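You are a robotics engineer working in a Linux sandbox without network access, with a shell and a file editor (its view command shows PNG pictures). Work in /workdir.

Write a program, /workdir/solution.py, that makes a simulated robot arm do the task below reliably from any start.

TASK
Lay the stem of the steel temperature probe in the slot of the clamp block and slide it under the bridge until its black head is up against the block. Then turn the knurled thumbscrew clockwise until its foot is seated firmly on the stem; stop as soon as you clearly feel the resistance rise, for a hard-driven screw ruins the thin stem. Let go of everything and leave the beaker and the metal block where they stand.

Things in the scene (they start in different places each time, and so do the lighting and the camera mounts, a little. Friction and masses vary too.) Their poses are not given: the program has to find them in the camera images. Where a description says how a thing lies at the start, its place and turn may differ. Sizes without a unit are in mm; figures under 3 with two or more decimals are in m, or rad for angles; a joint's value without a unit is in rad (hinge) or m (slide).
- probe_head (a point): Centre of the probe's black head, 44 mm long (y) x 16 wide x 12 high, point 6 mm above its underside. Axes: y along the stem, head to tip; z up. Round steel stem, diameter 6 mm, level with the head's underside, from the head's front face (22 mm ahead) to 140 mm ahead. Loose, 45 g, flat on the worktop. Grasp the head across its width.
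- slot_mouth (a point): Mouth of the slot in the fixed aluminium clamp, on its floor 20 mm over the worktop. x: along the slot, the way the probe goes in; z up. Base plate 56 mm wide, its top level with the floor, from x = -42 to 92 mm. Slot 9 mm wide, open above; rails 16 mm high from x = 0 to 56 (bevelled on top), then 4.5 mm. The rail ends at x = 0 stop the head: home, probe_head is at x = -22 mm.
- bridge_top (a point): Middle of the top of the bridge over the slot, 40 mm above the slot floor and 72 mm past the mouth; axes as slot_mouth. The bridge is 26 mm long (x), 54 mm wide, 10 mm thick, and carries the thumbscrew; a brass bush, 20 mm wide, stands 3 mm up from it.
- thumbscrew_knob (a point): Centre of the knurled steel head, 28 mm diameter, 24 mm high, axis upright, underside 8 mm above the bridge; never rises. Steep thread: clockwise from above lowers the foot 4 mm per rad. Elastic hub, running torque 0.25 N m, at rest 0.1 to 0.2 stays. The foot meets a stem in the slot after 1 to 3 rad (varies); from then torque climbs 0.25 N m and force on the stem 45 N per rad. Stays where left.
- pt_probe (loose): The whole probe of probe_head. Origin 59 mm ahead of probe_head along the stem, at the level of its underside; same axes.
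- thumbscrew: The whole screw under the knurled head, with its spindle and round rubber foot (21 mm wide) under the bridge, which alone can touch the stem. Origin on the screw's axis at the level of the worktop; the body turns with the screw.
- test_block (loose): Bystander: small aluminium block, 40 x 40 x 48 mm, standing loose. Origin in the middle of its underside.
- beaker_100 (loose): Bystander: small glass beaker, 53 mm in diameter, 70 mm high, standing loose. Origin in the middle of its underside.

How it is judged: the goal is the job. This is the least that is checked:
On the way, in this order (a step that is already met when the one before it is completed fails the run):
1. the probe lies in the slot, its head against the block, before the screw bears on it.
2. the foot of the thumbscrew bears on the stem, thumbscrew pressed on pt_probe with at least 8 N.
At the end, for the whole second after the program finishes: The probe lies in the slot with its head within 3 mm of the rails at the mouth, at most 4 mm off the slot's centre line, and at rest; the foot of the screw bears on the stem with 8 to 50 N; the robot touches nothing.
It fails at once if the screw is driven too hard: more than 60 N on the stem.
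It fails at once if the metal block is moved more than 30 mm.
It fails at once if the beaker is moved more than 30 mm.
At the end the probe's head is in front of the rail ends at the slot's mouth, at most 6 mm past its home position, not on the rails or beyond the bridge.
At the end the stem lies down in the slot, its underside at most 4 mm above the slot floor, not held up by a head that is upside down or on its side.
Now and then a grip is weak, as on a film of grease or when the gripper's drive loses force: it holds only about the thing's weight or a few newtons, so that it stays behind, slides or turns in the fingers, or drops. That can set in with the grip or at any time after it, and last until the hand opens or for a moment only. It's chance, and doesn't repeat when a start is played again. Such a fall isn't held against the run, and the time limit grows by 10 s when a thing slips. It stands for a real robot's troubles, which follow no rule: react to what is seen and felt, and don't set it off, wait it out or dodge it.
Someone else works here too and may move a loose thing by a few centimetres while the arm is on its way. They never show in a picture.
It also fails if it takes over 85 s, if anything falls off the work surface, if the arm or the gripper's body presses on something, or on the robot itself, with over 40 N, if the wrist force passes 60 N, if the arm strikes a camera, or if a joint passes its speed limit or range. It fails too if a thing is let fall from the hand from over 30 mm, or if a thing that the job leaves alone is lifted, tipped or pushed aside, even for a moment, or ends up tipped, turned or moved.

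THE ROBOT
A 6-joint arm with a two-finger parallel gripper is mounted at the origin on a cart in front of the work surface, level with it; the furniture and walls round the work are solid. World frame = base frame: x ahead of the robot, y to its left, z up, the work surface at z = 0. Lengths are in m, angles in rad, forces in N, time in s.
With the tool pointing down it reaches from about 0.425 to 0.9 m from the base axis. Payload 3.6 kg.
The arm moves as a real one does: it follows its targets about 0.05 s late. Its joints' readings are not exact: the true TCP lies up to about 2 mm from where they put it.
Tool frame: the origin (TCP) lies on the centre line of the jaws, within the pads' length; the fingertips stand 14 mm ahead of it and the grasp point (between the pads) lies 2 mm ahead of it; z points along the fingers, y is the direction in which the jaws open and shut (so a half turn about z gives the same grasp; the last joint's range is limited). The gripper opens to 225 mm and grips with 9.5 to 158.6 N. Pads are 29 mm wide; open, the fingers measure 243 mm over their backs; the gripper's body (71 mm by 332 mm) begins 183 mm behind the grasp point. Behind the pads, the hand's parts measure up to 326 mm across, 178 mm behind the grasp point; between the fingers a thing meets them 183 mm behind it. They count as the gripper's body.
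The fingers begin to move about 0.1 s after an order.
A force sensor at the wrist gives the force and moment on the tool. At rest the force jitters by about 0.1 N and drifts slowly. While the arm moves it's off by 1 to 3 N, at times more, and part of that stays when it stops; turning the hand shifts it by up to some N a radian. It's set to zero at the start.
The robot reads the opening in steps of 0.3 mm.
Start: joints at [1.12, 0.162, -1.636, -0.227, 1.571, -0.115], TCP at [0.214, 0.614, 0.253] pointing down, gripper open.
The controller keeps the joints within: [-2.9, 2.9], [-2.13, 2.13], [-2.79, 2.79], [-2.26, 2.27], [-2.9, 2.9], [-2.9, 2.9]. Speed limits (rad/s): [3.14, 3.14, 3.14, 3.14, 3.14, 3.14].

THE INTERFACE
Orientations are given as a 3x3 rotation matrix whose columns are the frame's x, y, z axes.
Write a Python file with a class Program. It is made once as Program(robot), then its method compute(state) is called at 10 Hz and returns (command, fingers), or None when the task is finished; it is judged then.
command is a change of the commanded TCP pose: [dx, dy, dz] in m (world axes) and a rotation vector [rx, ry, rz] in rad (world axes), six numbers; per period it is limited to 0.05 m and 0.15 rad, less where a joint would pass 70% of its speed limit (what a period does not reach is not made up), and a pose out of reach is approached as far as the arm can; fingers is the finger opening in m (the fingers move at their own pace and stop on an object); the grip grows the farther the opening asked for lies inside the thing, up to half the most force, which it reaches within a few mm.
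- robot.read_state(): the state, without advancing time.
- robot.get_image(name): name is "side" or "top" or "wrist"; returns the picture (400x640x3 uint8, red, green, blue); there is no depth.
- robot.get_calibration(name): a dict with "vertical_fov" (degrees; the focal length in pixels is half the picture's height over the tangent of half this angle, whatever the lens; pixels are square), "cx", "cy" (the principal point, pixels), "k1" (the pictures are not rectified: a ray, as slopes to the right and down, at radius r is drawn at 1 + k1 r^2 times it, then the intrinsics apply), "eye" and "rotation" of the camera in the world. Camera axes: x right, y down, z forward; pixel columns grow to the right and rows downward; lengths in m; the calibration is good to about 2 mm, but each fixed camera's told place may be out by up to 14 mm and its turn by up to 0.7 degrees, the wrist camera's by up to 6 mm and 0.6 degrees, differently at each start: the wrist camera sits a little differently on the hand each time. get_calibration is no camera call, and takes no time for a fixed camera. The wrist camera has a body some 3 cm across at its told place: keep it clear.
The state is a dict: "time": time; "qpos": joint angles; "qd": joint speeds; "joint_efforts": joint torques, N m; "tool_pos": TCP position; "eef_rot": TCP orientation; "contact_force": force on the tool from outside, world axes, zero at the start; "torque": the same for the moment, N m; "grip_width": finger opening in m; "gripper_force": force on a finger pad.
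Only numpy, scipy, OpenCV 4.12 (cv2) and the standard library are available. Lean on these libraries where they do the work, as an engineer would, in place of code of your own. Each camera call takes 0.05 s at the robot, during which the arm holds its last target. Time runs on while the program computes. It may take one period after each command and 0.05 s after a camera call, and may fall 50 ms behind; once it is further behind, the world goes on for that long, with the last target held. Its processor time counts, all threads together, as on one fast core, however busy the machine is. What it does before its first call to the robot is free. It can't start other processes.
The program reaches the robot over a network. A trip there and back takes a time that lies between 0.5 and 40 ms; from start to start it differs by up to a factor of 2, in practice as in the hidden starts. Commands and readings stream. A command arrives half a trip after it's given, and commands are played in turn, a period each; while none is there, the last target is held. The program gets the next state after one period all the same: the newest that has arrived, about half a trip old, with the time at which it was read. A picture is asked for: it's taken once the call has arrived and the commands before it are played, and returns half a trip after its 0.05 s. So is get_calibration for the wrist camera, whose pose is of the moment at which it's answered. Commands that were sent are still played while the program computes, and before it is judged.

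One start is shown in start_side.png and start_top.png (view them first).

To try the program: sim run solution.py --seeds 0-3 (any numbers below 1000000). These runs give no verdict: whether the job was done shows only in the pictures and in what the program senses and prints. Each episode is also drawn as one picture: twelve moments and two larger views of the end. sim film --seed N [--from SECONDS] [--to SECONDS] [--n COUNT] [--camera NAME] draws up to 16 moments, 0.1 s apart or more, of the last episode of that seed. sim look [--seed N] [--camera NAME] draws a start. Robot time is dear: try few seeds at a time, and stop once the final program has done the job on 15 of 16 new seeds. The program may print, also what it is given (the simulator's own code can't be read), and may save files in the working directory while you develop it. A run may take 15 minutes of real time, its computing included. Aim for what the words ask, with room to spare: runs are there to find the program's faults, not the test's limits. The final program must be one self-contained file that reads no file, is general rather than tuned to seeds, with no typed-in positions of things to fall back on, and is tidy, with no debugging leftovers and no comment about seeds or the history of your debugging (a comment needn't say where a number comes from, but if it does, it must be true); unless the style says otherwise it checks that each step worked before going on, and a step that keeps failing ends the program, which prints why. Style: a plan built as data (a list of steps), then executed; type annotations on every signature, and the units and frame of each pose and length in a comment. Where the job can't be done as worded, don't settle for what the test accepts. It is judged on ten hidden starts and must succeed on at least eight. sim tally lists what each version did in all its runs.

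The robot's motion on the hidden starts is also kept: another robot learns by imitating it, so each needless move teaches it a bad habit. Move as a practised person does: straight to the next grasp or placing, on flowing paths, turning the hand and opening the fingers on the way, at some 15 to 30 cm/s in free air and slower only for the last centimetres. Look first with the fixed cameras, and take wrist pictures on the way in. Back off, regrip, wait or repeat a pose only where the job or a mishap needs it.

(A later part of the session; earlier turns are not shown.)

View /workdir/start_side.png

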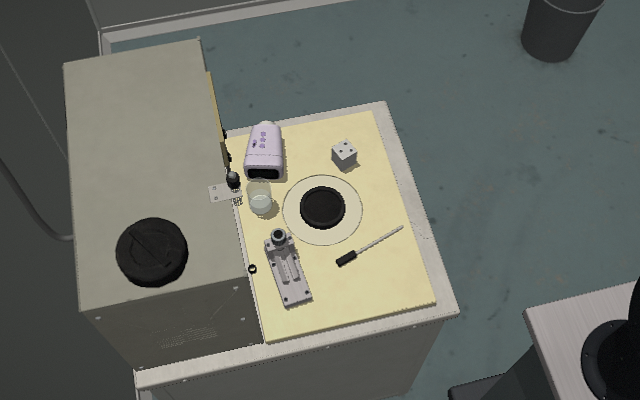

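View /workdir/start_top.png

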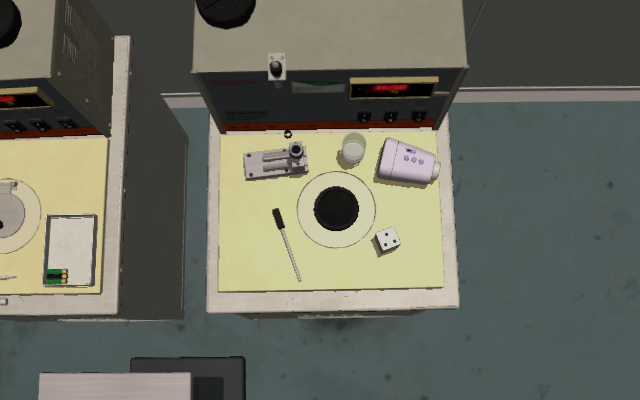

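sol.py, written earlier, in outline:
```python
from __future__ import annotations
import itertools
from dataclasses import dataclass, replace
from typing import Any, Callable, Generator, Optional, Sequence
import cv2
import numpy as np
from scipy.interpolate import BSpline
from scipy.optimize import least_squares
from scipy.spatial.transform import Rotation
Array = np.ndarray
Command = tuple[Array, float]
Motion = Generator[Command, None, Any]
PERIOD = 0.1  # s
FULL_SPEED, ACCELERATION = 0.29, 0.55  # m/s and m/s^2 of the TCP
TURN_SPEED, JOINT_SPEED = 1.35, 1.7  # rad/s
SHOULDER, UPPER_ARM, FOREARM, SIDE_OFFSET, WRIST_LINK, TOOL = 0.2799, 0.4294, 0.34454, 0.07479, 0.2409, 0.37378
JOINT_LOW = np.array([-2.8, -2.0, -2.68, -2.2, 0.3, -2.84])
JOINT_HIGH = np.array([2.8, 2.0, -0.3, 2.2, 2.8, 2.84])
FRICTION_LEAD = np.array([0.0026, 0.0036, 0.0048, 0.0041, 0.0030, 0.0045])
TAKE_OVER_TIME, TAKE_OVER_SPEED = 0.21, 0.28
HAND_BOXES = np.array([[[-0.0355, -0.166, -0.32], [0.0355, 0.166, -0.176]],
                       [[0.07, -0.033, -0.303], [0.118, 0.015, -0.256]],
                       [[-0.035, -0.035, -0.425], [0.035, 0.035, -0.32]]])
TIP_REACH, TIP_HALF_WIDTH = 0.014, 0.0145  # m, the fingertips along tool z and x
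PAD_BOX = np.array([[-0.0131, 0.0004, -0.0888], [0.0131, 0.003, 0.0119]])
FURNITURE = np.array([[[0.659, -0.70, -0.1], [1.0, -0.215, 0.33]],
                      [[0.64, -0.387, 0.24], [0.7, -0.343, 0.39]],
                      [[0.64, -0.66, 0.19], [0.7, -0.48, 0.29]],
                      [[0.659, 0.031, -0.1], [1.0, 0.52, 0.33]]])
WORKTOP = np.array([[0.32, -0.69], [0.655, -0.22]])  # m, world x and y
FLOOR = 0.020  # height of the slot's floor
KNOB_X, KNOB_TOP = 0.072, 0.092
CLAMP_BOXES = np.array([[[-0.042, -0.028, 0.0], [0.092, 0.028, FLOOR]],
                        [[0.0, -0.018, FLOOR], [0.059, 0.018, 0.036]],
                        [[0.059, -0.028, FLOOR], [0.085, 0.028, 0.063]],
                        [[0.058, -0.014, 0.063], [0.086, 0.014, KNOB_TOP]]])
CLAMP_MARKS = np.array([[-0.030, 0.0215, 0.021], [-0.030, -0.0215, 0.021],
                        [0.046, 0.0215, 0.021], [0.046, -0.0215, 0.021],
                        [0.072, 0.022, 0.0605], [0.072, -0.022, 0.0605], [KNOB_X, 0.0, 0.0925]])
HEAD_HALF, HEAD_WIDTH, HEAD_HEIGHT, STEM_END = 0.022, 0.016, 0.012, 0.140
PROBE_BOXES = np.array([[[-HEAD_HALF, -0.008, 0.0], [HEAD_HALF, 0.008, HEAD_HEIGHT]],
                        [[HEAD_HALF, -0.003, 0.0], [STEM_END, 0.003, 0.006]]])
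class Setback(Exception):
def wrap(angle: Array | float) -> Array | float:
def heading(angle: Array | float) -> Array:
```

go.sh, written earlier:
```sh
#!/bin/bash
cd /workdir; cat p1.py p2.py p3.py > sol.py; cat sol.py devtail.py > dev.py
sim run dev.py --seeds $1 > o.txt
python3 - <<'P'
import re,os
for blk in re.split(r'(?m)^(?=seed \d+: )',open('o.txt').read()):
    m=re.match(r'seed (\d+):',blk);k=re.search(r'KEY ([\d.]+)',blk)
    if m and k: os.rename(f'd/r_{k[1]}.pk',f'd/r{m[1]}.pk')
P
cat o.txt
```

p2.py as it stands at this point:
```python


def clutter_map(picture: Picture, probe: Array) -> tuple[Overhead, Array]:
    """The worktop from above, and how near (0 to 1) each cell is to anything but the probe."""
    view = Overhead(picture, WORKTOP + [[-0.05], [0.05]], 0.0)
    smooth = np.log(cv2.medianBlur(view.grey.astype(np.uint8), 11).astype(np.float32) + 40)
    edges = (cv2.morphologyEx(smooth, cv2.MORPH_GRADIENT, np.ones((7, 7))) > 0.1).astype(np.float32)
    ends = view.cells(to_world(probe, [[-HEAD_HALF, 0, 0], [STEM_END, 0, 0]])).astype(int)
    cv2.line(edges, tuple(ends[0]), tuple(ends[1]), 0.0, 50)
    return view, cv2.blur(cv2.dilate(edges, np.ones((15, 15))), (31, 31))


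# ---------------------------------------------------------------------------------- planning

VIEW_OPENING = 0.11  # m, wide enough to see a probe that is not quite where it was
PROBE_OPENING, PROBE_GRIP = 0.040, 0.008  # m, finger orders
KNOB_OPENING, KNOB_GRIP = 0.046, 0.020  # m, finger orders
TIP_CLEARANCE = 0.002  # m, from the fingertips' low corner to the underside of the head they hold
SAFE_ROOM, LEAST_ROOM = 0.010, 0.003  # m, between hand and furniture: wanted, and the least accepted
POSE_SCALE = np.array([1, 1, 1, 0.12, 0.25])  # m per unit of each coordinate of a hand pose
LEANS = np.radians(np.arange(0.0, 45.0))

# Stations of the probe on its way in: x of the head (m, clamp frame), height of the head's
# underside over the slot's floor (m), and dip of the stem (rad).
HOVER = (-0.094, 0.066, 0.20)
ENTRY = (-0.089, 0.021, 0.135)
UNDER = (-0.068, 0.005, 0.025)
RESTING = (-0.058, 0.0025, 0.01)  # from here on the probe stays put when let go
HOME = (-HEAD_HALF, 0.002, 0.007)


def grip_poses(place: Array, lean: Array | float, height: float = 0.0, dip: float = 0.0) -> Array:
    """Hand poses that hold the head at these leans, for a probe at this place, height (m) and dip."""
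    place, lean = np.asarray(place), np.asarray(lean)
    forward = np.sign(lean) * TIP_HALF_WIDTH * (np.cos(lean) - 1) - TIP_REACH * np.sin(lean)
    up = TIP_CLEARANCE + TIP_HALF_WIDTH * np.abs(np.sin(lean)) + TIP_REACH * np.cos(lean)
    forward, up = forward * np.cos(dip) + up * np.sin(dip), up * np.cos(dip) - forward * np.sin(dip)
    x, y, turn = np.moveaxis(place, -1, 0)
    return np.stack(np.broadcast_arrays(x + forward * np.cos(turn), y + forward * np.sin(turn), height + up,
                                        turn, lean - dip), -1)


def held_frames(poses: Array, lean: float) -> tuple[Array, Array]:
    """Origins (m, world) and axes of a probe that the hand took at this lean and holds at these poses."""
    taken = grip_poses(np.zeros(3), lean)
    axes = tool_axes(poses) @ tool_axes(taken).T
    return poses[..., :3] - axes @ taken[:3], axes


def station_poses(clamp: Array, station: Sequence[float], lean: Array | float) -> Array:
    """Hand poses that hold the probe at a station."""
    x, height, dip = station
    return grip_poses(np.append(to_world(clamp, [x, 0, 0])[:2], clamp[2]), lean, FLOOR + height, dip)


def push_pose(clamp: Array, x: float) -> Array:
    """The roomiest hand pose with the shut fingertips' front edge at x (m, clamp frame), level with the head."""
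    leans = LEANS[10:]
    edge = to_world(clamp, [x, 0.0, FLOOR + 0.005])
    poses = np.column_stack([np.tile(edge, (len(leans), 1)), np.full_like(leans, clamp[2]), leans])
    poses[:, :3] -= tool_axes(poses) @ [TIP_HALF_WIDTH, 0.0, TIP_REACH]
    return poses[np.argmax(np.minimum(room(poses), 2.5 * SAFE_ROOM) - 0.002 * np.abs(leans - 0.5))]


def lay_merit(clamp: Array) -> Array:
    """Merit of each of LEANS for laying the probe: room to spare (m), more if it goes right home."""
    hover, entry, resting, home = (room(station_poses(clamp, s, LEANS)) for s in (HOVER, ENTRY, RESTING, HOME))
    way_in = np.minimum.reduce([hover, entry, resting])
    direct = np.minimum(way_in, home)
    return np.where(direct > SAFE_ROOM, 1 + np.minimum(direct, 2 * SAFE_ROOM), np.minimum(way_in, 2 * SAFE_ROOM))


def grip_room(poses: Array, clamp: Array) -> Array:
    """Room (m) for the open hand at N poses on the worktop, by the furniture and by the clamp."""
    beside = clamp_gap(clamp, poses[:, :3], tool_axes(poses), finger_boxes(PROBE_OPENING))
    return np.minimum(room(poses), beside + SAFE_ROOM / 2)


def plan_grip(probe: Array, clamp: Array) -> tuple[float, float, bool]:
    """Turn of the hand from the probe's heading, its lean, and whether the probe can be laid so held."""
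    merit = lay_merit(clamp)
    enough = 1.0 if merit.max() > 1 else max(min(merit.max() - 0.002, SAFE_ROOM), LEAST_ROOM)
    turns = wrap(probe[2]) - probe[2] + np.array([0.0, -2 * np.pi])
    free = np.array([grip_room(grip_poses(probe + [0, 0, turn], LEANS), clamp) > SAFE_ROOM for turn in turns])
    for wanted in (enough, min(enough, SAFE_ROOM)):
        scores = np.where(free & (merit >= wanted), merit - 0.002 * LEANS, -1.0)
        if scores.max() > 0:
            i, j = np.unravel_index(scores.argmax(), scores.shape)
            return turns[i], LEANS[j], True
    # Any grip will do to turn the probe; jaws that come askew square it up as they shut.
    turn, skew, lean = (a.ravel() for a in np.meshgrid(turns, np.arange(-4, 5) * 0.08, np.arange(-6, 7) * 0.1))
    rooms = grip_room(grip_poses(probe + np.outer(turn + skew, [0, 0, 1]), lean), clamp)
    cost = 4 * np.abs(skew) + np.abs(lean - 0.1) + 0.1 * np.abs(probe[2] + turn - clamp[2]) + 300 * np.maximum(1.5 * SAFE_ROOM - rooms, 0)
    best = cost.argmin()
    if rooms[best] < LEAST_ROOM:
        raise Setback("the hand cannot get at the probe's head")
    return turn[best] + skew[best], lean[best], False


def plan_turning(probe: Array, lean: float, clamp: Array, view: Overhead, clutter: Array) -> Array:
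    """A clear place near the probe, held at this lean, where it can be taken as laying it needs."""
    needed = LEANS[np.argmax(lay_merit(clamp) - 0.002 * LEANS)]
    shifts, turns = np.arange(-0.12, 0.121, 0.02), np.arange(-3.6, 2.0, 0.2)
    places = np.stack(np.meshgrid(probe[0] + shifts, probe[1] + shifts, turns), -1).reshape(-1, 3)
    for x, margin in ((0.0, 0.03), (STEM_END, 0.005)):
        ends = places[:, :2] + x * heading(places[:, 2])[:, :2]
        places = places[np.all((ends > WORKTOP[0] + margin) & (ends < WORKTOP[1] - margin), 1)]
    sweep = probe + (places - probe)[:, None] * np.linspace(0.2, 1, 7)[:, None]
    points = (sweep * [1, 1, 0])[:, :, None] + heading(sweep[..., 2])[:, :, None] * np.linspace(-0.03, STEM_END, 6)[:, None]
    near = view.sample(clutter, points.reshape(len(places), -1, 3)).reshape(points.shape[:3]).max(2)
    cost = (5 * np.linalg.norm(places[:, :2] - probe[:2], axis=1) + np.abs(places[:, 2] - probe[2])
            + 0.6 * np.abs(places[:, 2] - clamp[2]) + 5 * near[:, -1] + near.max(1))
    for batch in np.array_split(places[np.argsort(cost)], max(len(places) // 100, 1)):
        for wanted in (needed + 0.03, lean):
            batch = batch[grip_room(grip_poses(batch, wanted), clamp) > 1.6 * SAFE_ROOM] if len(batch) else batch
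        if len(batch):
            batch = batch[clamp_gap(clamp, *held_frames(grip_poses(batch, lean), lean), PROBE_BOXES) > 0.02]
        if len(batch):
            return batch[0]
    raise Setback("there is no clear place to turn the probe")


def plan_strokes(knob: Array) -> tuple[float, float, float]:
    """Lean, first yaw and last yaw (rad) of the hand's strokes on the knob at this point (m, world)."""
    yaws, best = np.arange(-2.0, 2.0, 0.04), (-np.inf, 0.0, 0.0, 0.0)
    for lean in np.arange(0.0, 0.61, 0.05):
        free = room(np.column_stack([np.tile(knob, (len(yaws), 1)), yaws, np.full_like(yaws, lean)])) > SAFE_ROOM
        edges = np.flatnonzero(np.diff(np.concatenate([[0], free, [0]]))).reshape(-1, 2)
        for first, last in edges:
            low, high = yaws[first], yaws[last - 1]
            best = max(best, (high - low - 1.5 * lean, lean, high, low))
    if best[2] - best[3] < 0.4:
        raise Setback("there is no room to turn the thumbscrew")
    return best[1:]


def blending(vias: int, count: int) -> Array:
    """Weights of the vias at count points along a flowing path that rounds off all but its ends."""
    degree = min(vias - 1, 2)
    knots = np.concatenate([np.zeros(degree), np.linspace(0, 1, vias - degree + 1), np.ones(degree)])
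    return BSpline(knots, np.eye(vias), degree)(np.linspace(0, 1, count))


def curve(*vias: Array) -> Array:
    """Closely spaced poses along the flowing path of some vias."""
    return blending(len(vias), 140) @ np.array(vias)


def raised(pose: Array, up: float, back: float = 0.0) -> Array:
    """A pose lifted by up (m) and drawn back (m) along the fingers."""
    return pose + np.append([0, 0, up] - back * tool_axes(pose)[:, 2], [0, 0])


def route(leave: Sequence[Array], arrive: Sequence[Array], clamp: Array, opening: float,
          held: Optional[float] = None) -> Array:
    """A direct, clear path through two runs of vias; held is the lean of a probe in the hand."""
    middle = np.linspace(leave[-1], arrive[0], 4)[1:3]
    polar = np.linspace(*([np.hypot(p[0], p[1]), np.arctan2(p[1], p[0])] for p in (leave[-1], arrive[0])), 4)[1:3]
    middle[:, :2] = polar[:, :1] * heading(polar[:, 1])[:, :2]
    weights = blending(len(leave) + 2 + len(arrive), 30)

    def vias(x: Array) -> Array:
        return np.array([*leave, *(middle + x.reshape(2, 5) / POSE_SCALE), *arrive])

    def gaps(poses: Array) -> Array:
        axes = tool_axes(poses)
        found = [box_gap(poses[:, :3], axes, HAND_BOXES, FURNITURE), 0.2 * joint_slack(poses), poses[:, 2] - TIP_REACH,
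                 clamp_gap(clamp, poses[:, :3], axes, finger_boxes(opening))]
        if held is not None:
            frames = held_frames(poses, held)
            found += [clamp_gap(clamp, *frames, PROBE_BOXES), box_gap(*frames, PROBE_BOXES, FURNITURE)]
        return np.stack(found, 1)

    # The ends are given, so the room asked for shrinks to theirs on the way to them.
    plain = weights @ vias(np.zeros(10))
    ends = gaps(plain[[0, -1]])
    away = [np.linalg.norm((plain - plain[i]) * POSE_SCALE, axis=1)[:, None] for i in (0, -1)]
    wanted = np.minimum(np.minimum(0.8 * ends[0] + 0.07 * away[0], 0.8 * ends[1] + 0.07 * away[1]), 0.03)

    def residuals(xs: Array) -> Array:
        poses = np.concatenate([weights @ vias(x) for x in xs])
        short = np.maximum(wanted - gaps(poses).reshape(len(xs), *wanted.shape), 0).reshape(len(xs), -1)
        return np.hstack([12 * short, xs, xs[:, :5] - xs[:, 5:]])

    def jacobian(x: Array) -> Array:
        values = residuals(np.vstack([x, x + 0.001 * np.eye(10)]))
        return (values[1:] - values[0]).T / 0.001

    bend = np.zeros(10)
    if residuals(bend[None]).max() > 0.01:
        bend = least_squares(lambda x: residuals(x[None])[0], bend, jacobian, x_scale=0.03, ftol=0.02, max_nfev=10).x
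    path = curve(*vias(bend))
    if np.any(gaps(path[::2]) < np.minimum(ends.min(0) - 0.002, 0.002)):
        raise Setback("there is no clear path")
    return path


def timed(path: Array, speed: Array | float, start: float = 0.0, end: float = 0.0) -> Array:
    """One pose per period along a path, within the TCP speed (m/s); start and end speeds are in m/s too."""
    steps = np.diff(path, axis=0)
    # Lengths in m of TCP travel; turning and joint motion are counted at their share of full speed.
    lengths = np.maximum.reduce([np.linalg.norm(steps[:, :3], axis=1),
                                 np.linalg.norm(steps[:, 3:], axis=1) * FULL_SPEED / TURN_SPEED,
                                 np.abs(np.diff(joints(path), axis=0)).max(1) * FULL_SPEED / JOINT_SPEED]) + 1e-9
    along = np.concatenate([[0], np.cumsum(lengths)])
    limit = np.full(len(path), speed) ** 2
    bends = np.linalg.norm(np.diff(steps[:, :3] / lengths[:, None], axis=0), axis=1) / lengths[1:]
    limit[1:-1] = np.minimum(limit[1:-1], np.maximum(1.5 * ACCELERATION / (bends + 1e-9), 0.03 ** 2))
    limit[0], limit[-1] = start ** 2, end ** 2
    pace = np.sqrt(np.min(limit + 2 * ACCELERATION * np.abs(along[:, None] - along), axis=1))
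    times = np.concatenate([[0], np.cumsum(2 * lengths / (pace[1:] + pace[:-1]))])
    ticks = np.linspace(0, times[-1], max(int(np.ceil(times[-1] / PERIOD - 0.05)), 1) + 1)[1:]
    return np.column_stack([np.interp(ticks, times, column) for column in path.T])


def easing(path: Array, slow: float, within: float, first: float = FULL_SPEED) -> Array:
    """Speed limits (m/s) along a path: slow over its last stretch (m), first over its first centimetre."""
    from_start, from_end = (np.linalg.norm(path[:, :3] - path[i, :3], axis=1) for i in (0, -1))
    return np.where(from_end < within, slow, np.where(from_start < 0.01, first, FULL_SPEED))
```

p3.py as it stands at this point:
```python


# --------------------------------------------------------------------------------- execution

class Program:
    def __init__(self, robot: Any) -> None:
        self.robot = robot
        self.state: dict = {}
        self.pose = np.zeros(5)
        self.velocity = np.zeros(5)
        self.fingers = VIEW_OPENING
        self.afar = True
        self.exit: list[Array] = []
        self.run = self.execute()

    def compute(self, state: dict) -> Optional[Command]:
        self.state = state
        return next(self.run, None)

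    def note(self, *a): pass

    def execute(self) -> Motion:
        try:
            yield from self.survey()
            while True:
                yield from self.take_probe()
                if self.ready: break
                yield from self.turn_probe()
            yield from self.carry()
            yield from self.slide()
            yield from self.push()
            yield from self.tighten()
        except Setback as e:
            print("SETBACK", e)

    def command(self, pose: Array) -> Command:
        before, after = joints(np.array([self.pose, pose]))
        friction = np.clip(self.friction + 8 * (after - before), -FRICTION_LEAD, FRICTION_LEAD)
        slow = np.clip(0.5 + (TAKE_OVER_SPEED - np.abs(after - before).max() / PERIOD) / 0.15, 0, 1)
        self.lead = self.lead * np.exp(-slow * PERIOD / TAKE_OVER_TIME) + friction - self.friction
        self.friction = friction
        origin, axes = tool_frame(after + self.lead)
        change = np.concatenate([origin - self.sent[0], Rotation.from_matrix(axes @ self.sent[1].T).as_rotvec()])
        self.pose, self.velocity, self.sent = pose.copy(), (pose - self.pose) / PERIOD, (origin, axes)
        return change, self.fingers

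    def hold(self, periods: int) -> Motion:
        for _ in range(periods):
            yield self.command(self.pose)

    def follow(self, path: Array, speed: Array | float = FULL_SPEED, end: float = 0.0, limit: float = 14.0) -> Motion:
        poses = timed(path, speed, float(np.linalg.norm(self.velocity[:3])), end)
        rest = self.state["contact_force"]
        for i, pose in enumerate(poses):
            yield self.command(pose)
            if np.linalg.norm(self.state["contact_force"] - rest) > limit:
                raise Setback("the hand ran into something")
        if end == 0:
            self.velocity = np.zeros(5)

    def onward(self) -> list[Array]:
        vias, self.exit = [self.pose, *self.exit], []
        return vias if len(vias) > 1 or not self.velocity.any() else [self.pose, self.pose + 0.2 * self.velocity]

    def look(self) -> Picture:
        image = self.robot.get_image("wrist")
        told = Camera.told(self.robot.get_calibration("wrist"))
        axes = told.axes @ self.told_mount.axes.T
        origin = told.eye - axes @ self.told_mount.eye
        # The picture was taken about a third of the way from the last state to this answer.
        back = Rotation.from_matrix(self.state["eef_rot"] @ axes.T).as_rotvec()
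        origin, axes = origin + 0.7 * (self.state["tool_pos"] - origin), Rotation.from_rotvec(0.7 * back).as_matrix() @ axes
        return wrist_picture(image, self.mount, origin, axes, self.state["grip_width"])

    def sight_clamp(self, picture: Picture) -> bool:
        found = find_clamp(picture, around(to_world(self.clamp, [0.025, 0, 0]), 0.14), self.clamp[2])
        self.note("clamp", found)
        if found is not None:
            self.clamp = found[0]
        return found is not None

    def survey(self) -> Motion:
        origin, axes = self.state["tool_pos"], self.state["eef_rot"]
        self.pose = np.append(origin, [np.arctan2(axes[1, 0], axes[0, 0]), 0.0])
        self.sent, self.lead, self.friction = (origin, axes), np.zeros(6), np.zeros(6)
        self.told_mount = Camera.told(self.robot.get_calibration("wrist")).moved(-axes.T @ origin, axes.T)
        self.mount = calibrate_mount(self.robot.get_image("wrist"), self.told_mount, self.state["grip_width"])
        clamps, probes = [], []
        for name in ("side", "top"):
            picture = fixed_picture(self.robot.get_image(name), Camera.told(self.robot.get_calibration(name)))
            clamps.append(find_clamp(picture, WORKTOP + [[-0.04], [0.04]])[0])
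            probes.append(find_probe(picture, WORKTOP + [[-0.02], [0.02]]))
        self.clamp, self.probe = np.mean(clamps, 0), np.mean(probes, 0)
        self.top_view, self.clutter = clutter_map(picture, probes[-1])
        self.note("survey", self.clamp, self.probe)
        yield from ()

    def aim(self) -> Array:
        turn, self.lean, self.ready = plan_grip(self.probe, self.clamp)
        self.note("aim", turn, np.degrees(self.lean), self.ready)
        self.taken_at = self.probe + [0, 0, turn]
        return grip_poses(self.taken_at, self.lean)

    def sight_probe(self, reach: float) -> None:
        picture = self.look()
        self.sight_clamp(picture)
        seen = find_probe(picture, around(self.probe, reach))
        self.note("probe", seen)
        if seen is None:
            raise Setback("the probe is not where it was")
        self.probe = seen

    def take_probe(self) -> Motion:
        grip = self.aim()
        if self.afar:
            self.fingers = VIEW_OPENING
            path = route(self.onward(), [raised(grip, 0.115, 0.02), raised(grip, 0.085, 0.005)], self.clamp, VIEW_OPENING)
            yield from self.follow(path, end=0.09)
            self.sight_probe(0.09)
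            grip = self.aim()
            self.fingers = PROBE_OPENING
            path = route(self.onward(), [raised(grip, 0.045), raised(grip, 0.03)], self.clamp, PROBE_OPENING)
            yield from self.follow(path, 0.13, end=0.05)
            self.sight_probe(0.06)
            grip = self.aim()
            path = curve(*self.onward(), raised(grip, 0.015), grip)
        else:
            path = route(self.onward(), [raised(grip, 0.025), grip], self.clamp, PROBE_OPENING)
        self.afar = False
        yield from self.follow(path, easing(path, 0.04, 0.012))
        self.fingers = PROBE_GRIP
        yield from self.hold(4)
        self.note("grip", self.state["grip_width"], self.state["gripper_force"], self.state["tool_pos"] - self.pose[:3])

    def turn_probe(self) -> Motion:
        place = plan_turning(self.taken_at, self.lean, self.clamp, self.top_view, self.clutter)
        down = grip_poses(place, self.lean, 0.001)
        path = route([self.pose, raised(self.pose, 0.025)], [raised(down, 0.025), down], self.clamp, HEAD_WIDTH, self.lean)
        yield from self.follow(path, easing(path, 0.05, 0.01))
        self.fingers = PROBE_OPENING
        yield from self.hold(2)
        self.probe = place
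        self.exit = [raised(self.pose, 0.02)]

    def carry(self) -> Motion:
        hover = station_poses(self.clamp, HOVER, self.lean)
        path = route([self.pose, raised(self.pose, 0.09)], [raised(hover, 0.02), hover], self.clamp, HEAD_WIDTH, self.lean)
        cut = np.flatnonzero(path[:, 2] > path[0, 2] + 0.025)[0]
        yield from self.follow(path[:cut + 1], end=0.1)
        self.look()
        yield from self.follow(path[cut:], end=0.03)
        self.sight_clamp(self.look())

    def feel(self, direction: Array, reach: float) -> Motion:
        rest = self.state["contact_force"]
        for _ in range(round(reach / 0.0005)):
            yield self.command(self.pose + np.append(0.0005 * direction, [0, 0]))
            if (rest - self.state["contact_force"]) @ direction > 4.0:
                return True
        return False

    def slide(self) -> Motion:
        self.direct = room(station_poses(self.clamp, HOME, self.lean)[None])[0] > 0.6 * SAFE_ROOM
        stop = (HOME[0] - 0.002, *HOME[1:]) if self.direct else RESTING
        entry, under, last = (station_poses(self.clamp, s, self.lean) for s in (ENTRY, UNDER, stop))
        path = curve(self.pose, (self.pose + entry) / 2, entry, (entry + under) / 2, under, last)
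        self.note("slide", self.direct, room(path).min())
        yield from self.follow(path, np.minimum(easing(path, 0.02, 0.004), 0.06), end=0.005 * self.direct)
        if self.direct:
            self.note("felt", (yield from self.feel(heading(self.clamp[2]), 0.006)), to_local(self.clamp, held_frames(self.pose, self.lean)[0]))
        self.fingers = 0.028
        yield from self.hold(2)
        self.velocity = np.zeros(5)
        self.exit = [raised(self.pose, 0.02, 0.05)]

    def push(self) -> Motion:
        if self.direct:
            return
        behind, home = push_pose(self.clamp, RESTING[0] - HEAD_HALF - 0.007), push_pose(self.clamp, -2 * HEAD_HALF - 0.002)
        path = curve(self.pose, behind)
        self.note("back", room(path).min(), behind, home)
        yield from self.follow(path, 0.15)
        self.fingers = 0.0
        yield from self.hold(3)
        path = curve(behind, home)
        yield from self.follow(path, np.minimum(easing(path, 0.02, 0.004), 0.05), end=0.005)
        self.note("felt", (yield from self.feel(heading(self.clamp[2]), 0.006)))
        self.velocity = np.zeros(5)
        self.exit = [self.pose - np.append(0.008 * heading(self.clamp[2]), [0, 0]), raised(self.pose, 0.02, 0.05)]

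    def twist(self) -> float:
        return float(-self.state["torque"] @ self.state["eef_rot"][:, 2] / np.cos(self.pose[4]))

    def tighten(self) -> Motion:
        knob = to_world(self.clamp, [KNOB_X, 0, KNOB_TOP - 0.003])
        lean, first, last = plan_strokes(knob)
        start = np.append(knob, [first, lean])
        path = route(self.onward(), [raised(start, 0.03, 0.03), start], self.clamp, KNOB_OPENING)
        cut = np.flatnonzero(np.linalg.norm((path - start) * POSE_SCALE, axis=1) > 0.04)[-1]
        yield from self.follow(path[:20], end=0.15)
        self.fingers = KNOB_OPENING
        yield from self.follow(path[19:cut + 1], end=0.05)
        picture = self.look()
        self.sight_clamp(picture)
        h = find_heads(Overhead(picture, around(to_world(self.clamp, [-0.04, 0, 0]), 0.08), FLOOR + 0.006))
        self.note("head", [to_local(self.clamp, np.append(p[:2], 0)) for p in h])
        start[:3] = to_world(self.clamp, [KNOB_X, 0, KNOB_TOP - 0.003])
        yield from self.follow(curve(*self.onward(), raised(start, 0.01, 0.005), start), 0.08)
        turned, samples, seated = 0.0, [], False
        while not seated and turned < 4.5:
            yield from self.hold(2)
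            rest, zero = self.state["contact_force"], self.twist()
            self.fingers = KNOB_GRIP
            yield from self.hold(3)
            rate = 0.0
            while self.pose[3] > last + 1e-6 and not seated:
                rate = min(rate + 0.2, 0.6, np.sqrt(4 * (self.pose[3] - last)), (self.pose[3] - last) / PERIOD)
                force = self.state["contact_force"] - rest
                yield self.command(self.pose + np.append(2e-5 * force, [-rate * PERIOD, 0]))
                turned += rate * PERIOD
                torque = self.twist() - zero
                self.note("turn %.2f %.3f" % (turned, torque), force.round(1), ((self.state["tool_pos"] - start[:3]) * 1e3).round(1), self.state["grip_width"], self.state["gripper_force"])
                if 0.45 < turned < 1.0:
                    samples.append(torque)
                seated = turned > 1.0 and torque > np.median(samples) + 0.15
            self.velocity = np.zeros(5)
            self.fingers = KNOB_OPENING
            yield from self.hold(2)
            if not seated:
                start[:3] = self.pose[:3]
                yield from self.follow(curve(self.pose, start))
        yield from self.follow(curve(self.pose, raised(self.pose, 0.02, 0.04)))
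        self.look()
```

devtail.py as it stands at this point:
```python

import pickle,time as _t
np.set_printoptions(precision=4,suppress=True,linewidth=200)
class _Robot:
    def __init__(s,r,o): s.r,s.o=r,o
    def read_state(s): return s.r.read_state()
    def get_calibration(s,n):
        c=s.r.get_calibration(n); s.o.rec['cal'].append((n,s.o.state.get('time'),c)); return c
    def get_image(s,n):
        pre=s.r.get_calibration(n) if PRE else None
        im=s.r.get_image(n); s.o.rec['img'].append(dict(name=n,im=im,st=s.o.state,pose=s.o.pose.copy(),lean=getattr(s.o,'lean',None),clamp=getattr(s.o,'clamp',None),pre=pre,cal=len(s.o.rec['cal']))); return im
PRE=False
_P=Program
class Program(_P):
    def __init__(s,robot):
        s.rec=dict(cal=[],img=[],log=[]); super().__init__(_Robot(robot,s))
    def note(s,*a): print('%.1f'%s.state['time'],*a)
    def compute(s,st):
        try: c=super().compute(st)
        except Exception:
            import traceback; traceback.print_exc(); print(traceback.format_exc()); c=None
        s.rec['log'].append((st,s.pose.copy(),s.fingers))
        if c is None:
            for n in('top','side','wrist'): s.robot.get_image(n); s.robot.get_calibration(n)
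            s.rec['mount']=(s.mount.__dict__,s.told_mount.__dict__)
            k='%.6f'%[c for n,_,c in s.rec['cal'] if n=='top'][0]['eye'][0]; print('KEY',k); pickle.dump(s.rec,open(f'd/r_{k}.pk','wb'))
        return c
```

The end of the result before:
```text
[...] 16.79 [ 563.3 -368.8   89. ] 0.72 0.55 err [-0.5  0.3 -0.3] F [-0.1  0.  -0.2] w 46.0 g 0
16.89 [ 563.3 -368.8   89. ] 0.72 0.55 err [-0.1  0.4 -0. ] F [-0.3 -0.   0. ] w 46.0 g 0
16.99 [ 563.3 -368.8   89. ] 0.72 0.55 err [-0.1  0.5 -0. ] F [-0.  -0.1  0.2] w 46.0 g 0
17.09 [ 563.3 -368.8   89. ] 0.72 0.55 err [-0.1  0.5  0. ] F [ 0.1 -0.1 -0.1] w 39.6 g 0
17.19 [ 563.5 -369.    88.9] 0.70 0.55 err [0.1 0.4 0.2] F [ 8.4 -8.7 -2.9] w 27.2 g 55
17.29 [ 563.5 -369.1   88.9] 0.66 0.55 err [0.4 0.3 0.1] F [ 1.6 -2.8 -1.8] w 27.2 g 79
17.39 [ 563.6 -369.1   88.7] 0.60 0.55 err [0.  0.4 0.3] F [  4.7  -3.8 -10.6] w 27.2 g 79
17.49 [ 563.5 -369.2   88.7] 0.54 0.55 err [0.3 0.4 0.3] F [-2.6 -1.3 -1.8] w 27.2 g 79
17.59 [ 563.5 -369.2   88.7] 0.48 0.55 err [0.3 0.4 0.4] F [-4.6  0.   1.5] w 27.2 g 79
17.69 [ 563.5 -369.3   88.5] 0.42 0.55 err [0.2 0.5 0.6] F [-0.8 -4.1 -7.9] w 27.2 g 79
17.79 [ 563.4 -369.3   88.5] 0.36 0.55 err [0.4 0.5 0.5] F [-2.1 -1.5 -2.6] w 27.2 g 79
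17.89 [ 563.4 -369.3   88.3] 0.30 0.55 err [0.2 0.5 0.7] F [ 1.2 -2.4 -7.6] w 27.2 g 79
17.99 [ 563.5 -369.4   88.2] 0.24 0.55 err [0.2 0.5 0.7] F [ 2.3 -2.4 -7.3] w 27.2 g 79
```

```bash
cd /workdir; cat > kn.py <<'E'
from sol import *
import pickle,sys
np.set_printoptions(precision=2,suppress=True,linewidth=220)
L=pickle.load(open(f'd/r{sys.argv[1]}.pk','rb'))['log']
t0,t1=float(sys.argv[2]),float(sys.argv[3])
ref=None
for s,p,f in L:
    if t0<=s['time']<=t1:
        R=s['eef_rot'];F=R.T@s['contact_force'];M=R.T@s['torque']
        if ref is None: ref=F,M;print(F,M)
        F=F-ref[0];M=M-ref[1];Mk=M-np.cross([0,0,.355],F);l=p[4]
        o=Rotation.from_matrix(R@tool_axes(p).T).as_rotvec()
        print('%.1f yaw %.2f w %.0f'%(s['time'],p[3],s['grip_width']*1e3),'F',F,'M',M,'twist %.3f'%(-M[2]/np.cos(l)),'Mz %.2f Mh %.2f Mj %.2f'%(Mk[0]*np.sin(l)-Mk[2]*np.cos(l),Mk[0]*np.cos(l)+Mk[2]*np.sin(l),Mk[1]),'ori',o[:2]*1e3,'q6eff %.2f'%s['joint_efforts'][5])
E
python3 kn.py 3 16.85 24
```

```text
[-0.16 -0.15 -0.15] [-0.01 -1.96 -0.01]
16.9 yaw 0.72 w 46 F [0. 0. 0.] M [0. 0. 0.] twist -0.000 Mz 0.00 Mh 0.00 Mj 0.00 ori [1.1  0.37] q6eff 1.57
17.0 yaw 0.72 w 46 F [ 0.16  0.24 -0.07] M [ 0.01 -0.    0.  ] twist -0.005 Mz 0.05 Mh 0.09 Mj -0.06 ori [1.24 0.21] q6eff 1.41
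17.1 yaw 0.72 w 40 F [0.14 0.3  0.24] M [-0.06 -0.02  0.02] twist -0.024 Mz 0.01 Mh 0.05 Mj -0.07 ori [1.33 0.07] q6eff 1.27
17.2 yaw 0.70 w 27 F [-0.8  12.26  2.9 ] M [-3.73 -0.54 -0.08] twist 0.089 Mz 0.39 Mh 0.49 Mj -0.26 ori [ 1.15 -0.34] q6eff 1.08
17.3 yaw 0.66 w 27 F [-1.35  3.27  1.39] M [-0.42 -0.82  0.09] twist -0.110 Mz 0.31 Mh 0.68 Mj -0.34 ori [ 0.53 -1.14] q6eff 2.09
17.4 yaw 0.60 w 27 F [-4.33  6.03  9.8 ] M [-1.75 -1.44 -0.05] twist 0.054 Mz 0.24 Mh 0.31 Mj 0.10 ori [ 1.65 -1.49] q6eff 2.34
17.5 yaw 0.54 w 27 F [-3.23 -0.34  0.21] M [ 0.6  -1.11  0.03] twist -0.039 Mz 0.22 Mh 0.42 Mj 0.04 ori [ 1.37 -1.51] q6eff 2.42
17.6 yaw 0.48 w 27 F [-2.32 -2.39 -3.16] M [ 1.26 -0.88  0.01] twist -0.010 Mz 0.21 Mh 0.35 Mj -0.06 ori [ 0.93 -1.51] q6eff 2.31
17.7 yaw 0.42 w 27 F [-6.3   3.3   5.41] M [-0.75 -2.22 -0.15] twist 0.181 Mz 0.35 Mh 0.28 Mj 0.01 ori [ 1.21 -1.92] q6eff 2.53
17.8 yaw 0.36 w 27 F [-3.4   0.55  1.04] M [ 0.2  -1.47 -0.06] twist 0.073 Mz 0.26 Mh 0.30 Mj -0.26 ori [ 0.59 -1.66] q6eff 2.39
17.9 yaw 0.30 w 27 F [-3.65  2.79  6.71] M [-0.66 -1.17 -0.13] twist 0.154 Mz 0.29 Mh 0.22 Mj 0.13 ori [ 0.76 -1.85] q6eff 2.49
18.0 yaw 0.24 w 27 F [-2.51  3.14  7.08] M [-0.62 -1.04 -0.13] twist 0.153 Mz 0.37 Mh 0.35 Mj -0.15 ori [ 0.79 -1.97] q6eff 2.50
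18.1 yaw 0.18 w 27 F [-3.06  1.43  3.6 ] M [-0.14 -1.06 -0.1 ] twist 0.113 Mz 0.27 Mh 0.26 Mj 0.03 ori [ 0.75 -2.22] q6eff 2.47
18.2 yaw 0.12 w 27 F [-2.45  2.05  2.71] M [ 0.12 -1.11 -0.07] twist 0.081 Mz 0.50 Mh 0.69 Mj -0.24 ori [ 0.73 -2.34] q6eff 2.43
18.3 yaw 0.06 w 27 F [-2.27  0.28  1.58] M [ 0.18 -1.09 -0.06] twist 0.071 Mz 0.20 Mh 0.21 Mj -0.29 ori [ 0.64 -2.46] q6eff 2.44
18.4 yaw 0.00 w 27 F [-2.95  1.32  0.68] M [ 0.16 -1.07 -0.07] twist 0.083 Mz 0.39 Mh 0.50 Mj -0.03 ori [ 0.6  -2.48] q6eff 2.45
18.5 yaw -0.06 w 27 F [-1.87  1.23  0.94] M [ 0.04 -1.   -0.06] twist 0.065 Mz 0.30 Mh 0.38 Mj -0.34 ori [ 0.52 -2.51] q6eff 2.48
18.6 yaw -0.12 w 27 F [-1.88  1.19  1.3 ] M [-0.05 -0.91 -0.06] twist 0.074 Mz 0.25 Mh 0.29 Mj -0.25 ori [ 0.45 -2.53] q6eff 2.45
18.7 yaw -0.18 w 27 F [-2.74  1.49  1.23] M [-0.11 -0.87 -0.08] twist 0.095 Mz 0.29 Mh 0.31 Mj 0.10 ori [ 0.45 -2.5 ] q6eff 2.46
18.8 yaw -0.24 w 27 F [-1.92  1.68  1.1 ] M [-0.17 -0.81 -0.08] twist 0.095 Mz 0.29 Mh 0.32 Mj -0.13 ori [ 0.34 -2.51] q6eff 2.46
18.9 yaw -0.30 w 27 F [-1.43  1.85  1.29] M [-0.22 -0.74 -0.06] twist 0.075 Mz 0.28 Mh 0.33 Mj -0.23 ori [ 0.32 -2.51] q6eff 2.43
19.0 yaw -0.36 w 27 F [-1.48  1.95  0.96] M [-0.27 -0.69 -0.08] twist 0.094 Mz 0.29 Mh 0.32 Mj -0.16 ori [ 0.28 -2.5 ] q6eff 2.44
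19.1 yaw -0.42 w 27 F [-1.72  2.57  1.05] M [-0.29 -0.62 -0.07] twist 0.085 Mz 0.39 Mh 0.49 Mj -0.01 ori [ 0.23 -2.5 ] q6eff 2.46
19.2 yaw -0.48 w 27 F [-1.26  2.6   0.69] M [-0.32 -0.57 -0.08] twist 0.096 Mz 0.39 Mh 0.47 Mj -0.12 ori [ 0.25 -2.48] q6eff 2.47
19.3 yaw -0.54 w 27 F [-0.82  2.49  0.92] M [-0.35 -0.53 -0.08] twist 0.098 Mz 0.35 Mh 0.41 Mj -0.24 ori [ 0.25 -2.48] q6eff 2.43
19.4 yaw -0.60 w 27 F [-0.76  2.66  0.9 ] M [-0.34 -0.48 -0.09] twist 0.106 Mz 0.39 Mh 0.46 Mj -0.21 ori [ 0.23 -2.49] q6eff 2.43
19.5 yaw -0.66 w 27 F [0.16 2.76 1.9 ] M [-0.49  0.36 -0.08] twist 0.096 Mz 0.33 Mh 0.38 Mj 0.30 ori [ 0.31 -2.42] q6eff 2.46
19.6 yaw -0.72 w 27 F [-3.96  2.05 -3.78] M [-0.28 -1.72 -0.05] twist 0.063 Mz 0.28 Mh 0.35 Mj -0.31 ori [ 0.27 -2.45] q6eff 2.43
19.7 yaw -0.78 w 27 F [-5.76  2.17  4.36] M [-0.36 -2.33 -0.06] twist 0.068 Mz 0.27 Mh 0.32 Mj -0.28 ori [ 0.02 -2.7 ] q6eff 2.43
19.8 yaw -0.83 w 27 F [ 0.36  2.7  -5.45] M [-0.45 -0.44 -0.07] twist 0.087 Mz 0.33 Mh 0.39 Mj -0.56 ori [ 0.1  -2.68] q6eff 2.42
19.9 yaw -0.84 w 27 F [-0.68  2.93 -2.21] M [-0.52 -0.5  -0.08] twist 0.098 Mz 0.35 Mh 0.40 Mj -0.26 ori [ 0.2 -2.6] q6eff 2.29
20.0 yaw -0.84 w 27 F [ 3.16  2.14 -5.56] M [-0.43  0.93 -0.08] twist 0.095 Mz 0.24 Mh 0.23 Mj -0.19 ori [-0.19 -3.01] q6eff 1.78
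20.1 yaw -0.84 w 27 F [ 5.22  2.5  -2.22] M [-0.41  1.68 -0.09] twist 0.109 Mz 0.33 Mh 0.35 Mj -0.17 ori [-0.39 -3.52] q6eff 1.89
20.2 yaw -0.83 w 34 F [ 0.21 -0.18  0.06] M [ 0.14 -0.06 -0.  ] twist 0.000 Mz 0.04 Mh 0.06 Mj -0.13 ori [ 0.44 -3.11] q6eff 1.82
20.3 yaw -0.79 w 44 F [ 3.6  -0.55 -1.86] M [0.12 0.46 0.05] twist -0.054 Mz -0.08 Mh -0.04 Mj -0.81 ori [ 1.36 -2.25] q6eff -2.78
20.4 yaw -0.74 w 46 F [-0.49  0.76  1.04] M [ 0.04 -0.13  0.02] twist -0.025 Mz 0.14 Mh 0.28 Mj 0.04 ori [4.14 3.73] q6eff -2.17
20.5 yaw -0.65 w 46 F [ 0.94  0.46 -0.71] M [0.06 0.01 0.03] twist -0.031 Mz 0.09 Mh 0.20 Mj -0.32 ori [3.74 2.62] q6eff -2.45
20.6 yaw -0.55 w 46 F [ 0.39 -0.27 -0.05] M [0.05 0.01 0.01] twist -0.010 Mz -0.03 Mh -0.04 Mj -0.13 ori [3.59 2.18] q6eff -2.66
20.7 yaw -0.43 w 46 F [-0.19  1.31 -0.06] M [ 0.07 -0.01  0.01] twist -0.011 Mz 0.27 Mh 0.46 Mj 0.06 ori [3.75 2.22] q6eff -2.79
20.8 yaw -0.30 w 46 F [0.97 0.95 0.22] M [0.04 0.08 0.01] twist -0.015 Mz 0.19 Mh 0.33 Mj -0.26 ori [3.85 2.34] q6eff -3.02
20.9 yaw -0.17 w 46 F [ 1.42  0.55 -1.13] M [0.   0.03 0.02] twist -0.018 Mz 0.09 Mh 0.18 Mj -0.47 ori [3.58 2.  ] q6eff -2.94
21.0 yaw -0.04 w 46 F [ 0.11 -0.02 -0.44] M [ 0.01 -0.02  0.01] twist -0.009 Mz -0.00 Mh 0.01 Mj -0.05 ori [3.93 2.17] q6eff -2.89
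21.1 yaw 0.09 w 46 F [-0.14  1.02  0.07] M [-0.01 -0.01  0.02] twist -0.020 Mz 0.17 Mh 0.31 Mj 0.05 ori [4.01 1.8 ] q6eff -2.90
21.2 yaw 0.21 w 46 F [0.85 0.07 0.54] M [-0.03  0.01  0.01] twist -0.016 Mz -0.01 Mh 0.01 Mj -0.30 ori [4.   1.28] q6eff -2.88
21.3 yaw 0.33 w 46 F [ 0.14  0.52 -0.11] M [-0.04 -0.01  0.  ] twist -0.003 Mz 0.07 Mh 0.12 Mj -0.06 ori [4.07 0.78] q6eff -2.85
21.4 yaw 0.44 w 46 F [ 0.03 -0.15 -0.87] M [-0.04 -0.   -0.01] twist 0.006 Mz -0.04 Mh -0.08 Mj -0.02 ori [4.18 0.28] q6eff -2.80
21.5 yaw 0.54 w 46 F [1.15 0.16 0.07] M [-0.07 -0.    0.01] twist -0.010 Mz -0.01 Mh -0.01 Mj -0.41 ori [ 4.42 -0.06] q6eff -2.75
21.6 yaw 0.62 w 46 F [ 0.03  0.65 -0.79] M [-0.07 -0.01  0.01] twist -0.012 Mz 0.07 Mh 0.14 Mj -0.02 ori [ 4.77 -0.52] q6eff -2.48
21.7 yaw 0.67 w 46 F [0.48 0.85 0.22] M [-0.08 -0.08 -0.  ] twist 0.005 Mz 0.12 Mh 0.18 Mj -0.25 ori [ 5.53 -0.42] q6eff -2.31
21.8 yaw 0.71 w 46 F [-1.69  0.94 -0.49] M [-0.07 -0.27  0.01] twist -0.013 Mz 0.13 Mh 0.23 Mj 0.33 ori [ 5.94 -1.69] q6eff -2.15
21.9 yaw 0.72 w 46 F [0.59 0.9  0.29] M [-0.05  0.02  0.01] twist -0.012 Mz 0.13 Mh 0.23 Mj -0.19 ori [ 4.96 -2.64] q6eff -1.94
22.0 yaw 0.72 w 46 F [-0.07 -0.    0.47] M [ 0.01 -0.02  0.  ] twist -0.000 Mz 0.00 Mh 0.01 Mj 0.00 ori [ 4.39 -2.51] q6eff -1.80
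22.1 yaw 0.72 w 46 F [ 0.07  0.63 -0.04] M [-0.02 -0.01 -0.  ] twist 0.000 Mz 0.11 Mh 0.17 Mj -0.03 ori [ 2.98 -2.06] q6eff -1.75
22.2 yaw 0.72 w 46 F [ 0.2   0.2  -0.06] M [0.   0.   0.01] twist -0.007 Mz 0.03 Mh 0.07 Mj -0.07 ori [ 2.19 -1.56] q6eff -1.49
22.3 yaw 0.72 w 46 F [ 0.22  0.18 -0.31] M [ 0.01 -0.    0.01] twist -0.013 Mz 0.03 Mh 0.07 Mj -0.08 ori [ 1.58 -1.33] q6eff -1.27
22.4 yaw 0.72 w 40 F [0.01 0.37 0.33] M [-0.05 -0.02  0.01] twist -0.011 Mz 0.03 Mh 0.07 Mj -0.02 ori [ 1.24 -1.2 ] q6eff -1.10
22.5 yaw 0.70 w 27 F [-0.03  3.21  0.99] M [-1.14 -0.12 -0.03] twist 0.038 Mz 0.03 Mh -0.02 Mj -0.11 ori [ 0.95 -1.16] q6eff -0.86
22.6 yaw 0.66 w 27 F [2.89 2.63 0.62] M [-0.41  0.72 -0.03] twist 0.030 Mz 0.30 Mh 0.44 Mj -0.31 ori [ 0.92 -0.6 ] q6eff 2.73
22.7 yaw 0.66 w 27 F [-0.87  6.78  8.92] M [-2.37 -0.37 -0.21] twist 0.248 Mz 0.20 Mh -0.08 Mj -0.07 ori [ 1.82 -0.01] q6eff 2.46
22.8 yaw 0.66 w 27 F [ 0.75 -0.37  0.22] M [ 0.   -0.02 -0.12] twist 0.140 Mz 0.03 Mh -0.17 Mj -0.29 ori [1.49 0.1 ] q6eff 1.71
22.9 yaw 0.66 w 34 F [ 0.05 -0.05 -0.22] M [ 0.07 -0.03 -0.  ] twist 0.004 Mz 0.03 Mh 0.04 Mj -0.05 ori [1.5 0.1] q6eff 1.50
23.0 yaw 0.66 w 44 F [-0.03 -0.13  0.96] M [ 0.07 -0.05 -0.01] twist 0.011 Mz 0.02 Mh 0.01 Mj -0.04 ori [ 1.03 -0.2 ] q6eff -1.73
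23.1 yaw 0.66 w 46 F [-0.09  0.03  1.4 ] M [ 0.   -0.03  0.01] twist -0.014 Mz -0.00 Mh 0.02 Mj 0.00 ori [ 1.   -0.59] q6eff -1.77
23.2 yaw 0.66 w 46 F [0.21 0.3  1.33] M [ 0.02 -0.07  0.02] twist -0.021 Mz 0.05 Mh 0.12 Mj -0.14 ori [ 1.27 -0.74] q6eff -1.92
23.3 yaw 0.66 w 46 F [0.28 0.72 0.95] M [-0.03 -0.03  0.01] twist -0.016 Mz 0.11 Mh 0.20 Mj -0.13 ori [ 0.65 -1.64] q6eff -1.91
23.4 yaw 0.66 w 46 F [ 1.46  1.08 -1.1 ] M [-0.05  0.05  0.  ] twist -0.002 Mz 0.17 Mh 0.29 Mj -0.46 ori [-0.97 -2.01] q6eff -1.85
23.5 yaw 0.66 w 46 F [ 0.74  0.73 -1.12] M [-0.01  0.07  0.02] twist -0.018 Mz 0.12 Mh 0.22 Mj -0.19 ori [-1.2  -2.38] q6eff -1.87
23.6 yaw 0.66 w 46 F [ 0.47  0.45 -0.79] M [-0.    0.03  0.01] twist -0.017 Mz 0.07 Mh 0.14 Mj -0.13 ori [-0.39 -2.07] q6eff -1.82
```

```bash
cd /workdir; python3 - <<'E'
s=open('p2.py').read()
a=s.index("def plan_strokes")
s=s[:a]+'''def knob_poses(knob: Array, yaw: Array | float, lean: float) -> Array:
    """Hand poses with the fingertips pinching the top rim of the knob whose top is at this point (m, world).

    A short pinch keeps tilting moments, which would blur the screw's torque, out of the wrist.
    """
    poses = np.stack(np.broadcast_arrays(*knob, yaw, lean), -1)
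    poses[..., :3] -= TIP_REACH * tool_axes(poses)[..., 2] + [0.0, 0.0, KNOB_PINCH]
    return poses


'''+s[a:]
s=s.replace("room(np.column_stack([np.tile(knob, (len(yaws), 1)), yaws, np.full_like(yaws, lean)]))","room(knob_poses(knob, yaws, lean))")
s=s.replace("TIP_CLEARANCE =","KNOB_PINCH = 0.006  # m, how far the fingertips reach down the knob\nTIP_CLEARANCE =")
open('p2.py','w').write(s)
s=open('p3.py').read()
s=s.replace("KNOB_TOP - 0.003])\n        lean","KNOB_TOP])\n        lean").replace("start = np.append(knob, [first, lean])","start = knob_poses(knob, first, lean)")
s=s.replace("        start[:3] = to_world(self.clamp, [KNOB_X, 0, KNOB_TOP - 0.003])\n","        knob = to_world(self.clamp, [KNOB_X, 0, KNOB_TOP])\n        start = knob_poses(knob, first, lean)\n")
s=s.replace("yield self.command(self.pose + np.append(2e-5 * force, [-rate * PERIOD, 0]))","knob = knob + 2e-5 * force\n                yield self.command(knob_poses(knob, self.pose[3] - rate * PERIOD, lean))")
s=s.replace('''                start[:3] = self.pose[:3]
                yield from self.follow(curve(self.pose, start))''','''                yield from self.follow(knob_poses(knob, np.linspace(self.pose[3], first, 60), lean))''')
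s=s.replace("seated = turned > 1.0 and torque > np.median(samples) + 0.15","recent = [*recent[-1:], torque]\n                seated = turned > 1.0 and rate > 0.5 and min(recent) > np.median(samples) + 0.18").replace("            rate = 0.0\n","            rate, recent = 0.0, [0.0]\n")
s=s.replace('''                self.note("turn %.2f %.3f" % (turned, torque), force.round(1), ((self.state["tool_pos"] - start[:3]) * 1e3).round(1), self.state["grip_width"], self.state["gripper_force"])\n''','''                self.tlog.append((self.state["time"], turned, torque, *force))\n''').replace("        self.afar = True\n","        self.afar = True\n        self.tlog = []\n")
open('p3.py','w').write(s)
E
sed -i "s/            s.rec\['mount'\]/            s.rec['t']=getattr(s,'tlog',[]); s.rec['mount']/" devtail.py
cat > tp.py <<'E'
import sys,pickle,numpy as np,cv2
I=[]
for s in sys.argv[1:]:
    T=np.array(pickle.load(open(f'd/r{s}.pk','rb'))['t']);im=np.full((300,640,3),255,'u1')
    for v in np.arange(0,.61,.1): y=int(280-v*450);cv2.line(im,(0,y),(640,y),(200,200,200));cv2.putText(im,'%.1f'%v,(0,y),0,.4,(0,0,0))
    for v in range(1,5): cv2.line(im,(v*150,0),(v*150,300),(200,200,200))
    if len(T):
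      for k in np.split(T,np.flatnonzero(np.diff(T[:,0])>.5)+1):
        cv2.polylines(im,[np.c_[k[:,1]*150,280-np.linalg.norm(k[:,3:6],axis=1)*4.5].astype('i4')],0,(0,160,0))
        cv2.polylines(im,[np.c_[k[:,1]*150,280-k[:,2]*450].astype('i4')],0,(0,0,255),2)
    cv2.putText(im,s,(590,20),0,.6,(0,0,0));I.append(im)
I+=[I[0]*0]*(-len(I)%3);cv2.imwrite('t.png',np.vstack([np.hstack(I[i:i+3]) for i in range(0,len(I),3)]))
E
./go.sh 0,2,3; python3 tp.py 0 2 3
```

View /workdir/t.png

```text
seed 0: ran (29.31 s, 0.06 s of it while the program computed)
  peaks (forces smoothed over 0.04 s; joint_speed as a share of its limit): {'wrist_N': 13.65, 'joint_speed': 0.54}
  printed:
    0.0 survey [ 0.5923 -0.2667 -1.7843] [ 0.3665 -0.2643 -0.1784]
    0.0 aim 0.0 0.0 False
    4.3 clamp None
    4.3 probe [ 0.3657 -0.2688 -0.1691]
    4.3 aim 0.0 0.0 False
    5.0 clamp None
    5.0 probe [ 0.3656 -0.2691 -0.1776]
    5.0 aim 0.0 0.0 False
    6.1 grip 0.014357000000000002 79.29141640663147 [-0.0002  0.0002  0.0002]
    8.3 aim 0.0 27.0 True
    10.3 grip 0.014064 79.29868101957254 [-0.0001  0.0003  0.0003]
    12.3 clamp (array([ 0.5918, -0.2704, -1.7845]), 7)
    12.3 slide False 0.0191046675554285
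    14.2 back 0.0191046675554285 [ 0.6143 -0.1669  0.0319 -1.7845  0.4189] [ 0.6057 -0.2063  0.0299 -1.7845  0.5236]
    16.9 felt True
    19.6 clamp (array([ 0.5923, -0.2715, -1.7826]), 6)
    19.6 head [array([-0.0229, -0.0003,  0.    ])]
    KEY 0.232018
seed 2: ran (23.25 s, 0.07 s of it while the program computed)
  peaks (forces smoothed over 0.04 s; joint_speed as a share of its limit): {'wrist_N': 13.23, 'joint_speed': 0.53}; upsets: ['pt_probe was moved 19 mm at 3.9 s']
  printed:
    0.0 survey [ 0.616  -0.2595 -1.7503] [ 0.4006 -0.2664 -1.7669]
    0.0 aim 0.0 28.0 True
    4.2 clamp (array([ 0.6007, -0.2692, -1.7507]), 5)
    4.2 probe [ 0.402  -0.2853 -1.7758]
    4.2 aim 0.0 33.0 True
    5.0 clamp None
    5.0 probe [ 0.4019 -0.2854 -1.7704]
    5.0 aim 0.0 33.0 True
    6.2 grip 0.013771 79.32125848950818 [-0.0001  0.0003  0.0002]
    8.2 clamp (array([ 0.6001, -0.2686, -1.7494]), 7)
    8.2 slide True 0.014072124627745375
    11.1 felt True [-0.0205 -0.      0.022 ]
    13.8 clamp (array([ 0.6007, -0.27  , -1.7514]), 6)
    13.8 head [array([-0.0224, -0.0006,  0.    ])]
    KEY 0.215185
seed 3: ran (31.4 s, 0.09 s of it while the program computed)
  peaks (forces smoothed over 0.04 s; joint_speed as a share of its limit): {'wrist_N': 16.62, 'joint_speed': 0.54}; upsets: ['pt_probe was moved 25 mm at 3.6 s']
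  printed:
    0.0 survey [ 0.5624 -0.3039 -1.538 ] [ 0.3912 -0.4033  1.0206]
    0.0 aim 0.0 36.0 True
    4.9 clamp (array([ 0.5605, -0.2965, -1.5361]), 5)
    4.9 probe [ 0.3776 -0.3735  1.0209]
    4.9 aim 0.0 34.0 True
    5.8 clamp (array([ 0.5611, -0.2974, -1.5327]), 5)
    5.8 probe [ 0.3779 -0.3745  1.0286]
    5.8 aim 0.0 34.0 True
    7.0 grip 0.014064 79.29290036670864 [0.     0.0004 0.0003]
    10.1 clamp (array([ 0.5613, -0.2965, -1.5393]), 7)
    10.1 slide True 0.02357066380406539
    13.2 felt True [-0.0195 -0.      0.022 ]
    15.9 clamp (array([ 0.5608, -0.2969, -1.5351]), 6)
    15.9 head [array([-0.0228,  0.0011,  0.    ])]
    KEY 0.229505
seed 0 drawn, picture: /workdir/pics/film_59_0.png
seed 2 drawn, picture: /workdir/pics/film_59_2.png
seed 3 drawn, picture: /workdir/pics/film_59_3.png
3 run
```

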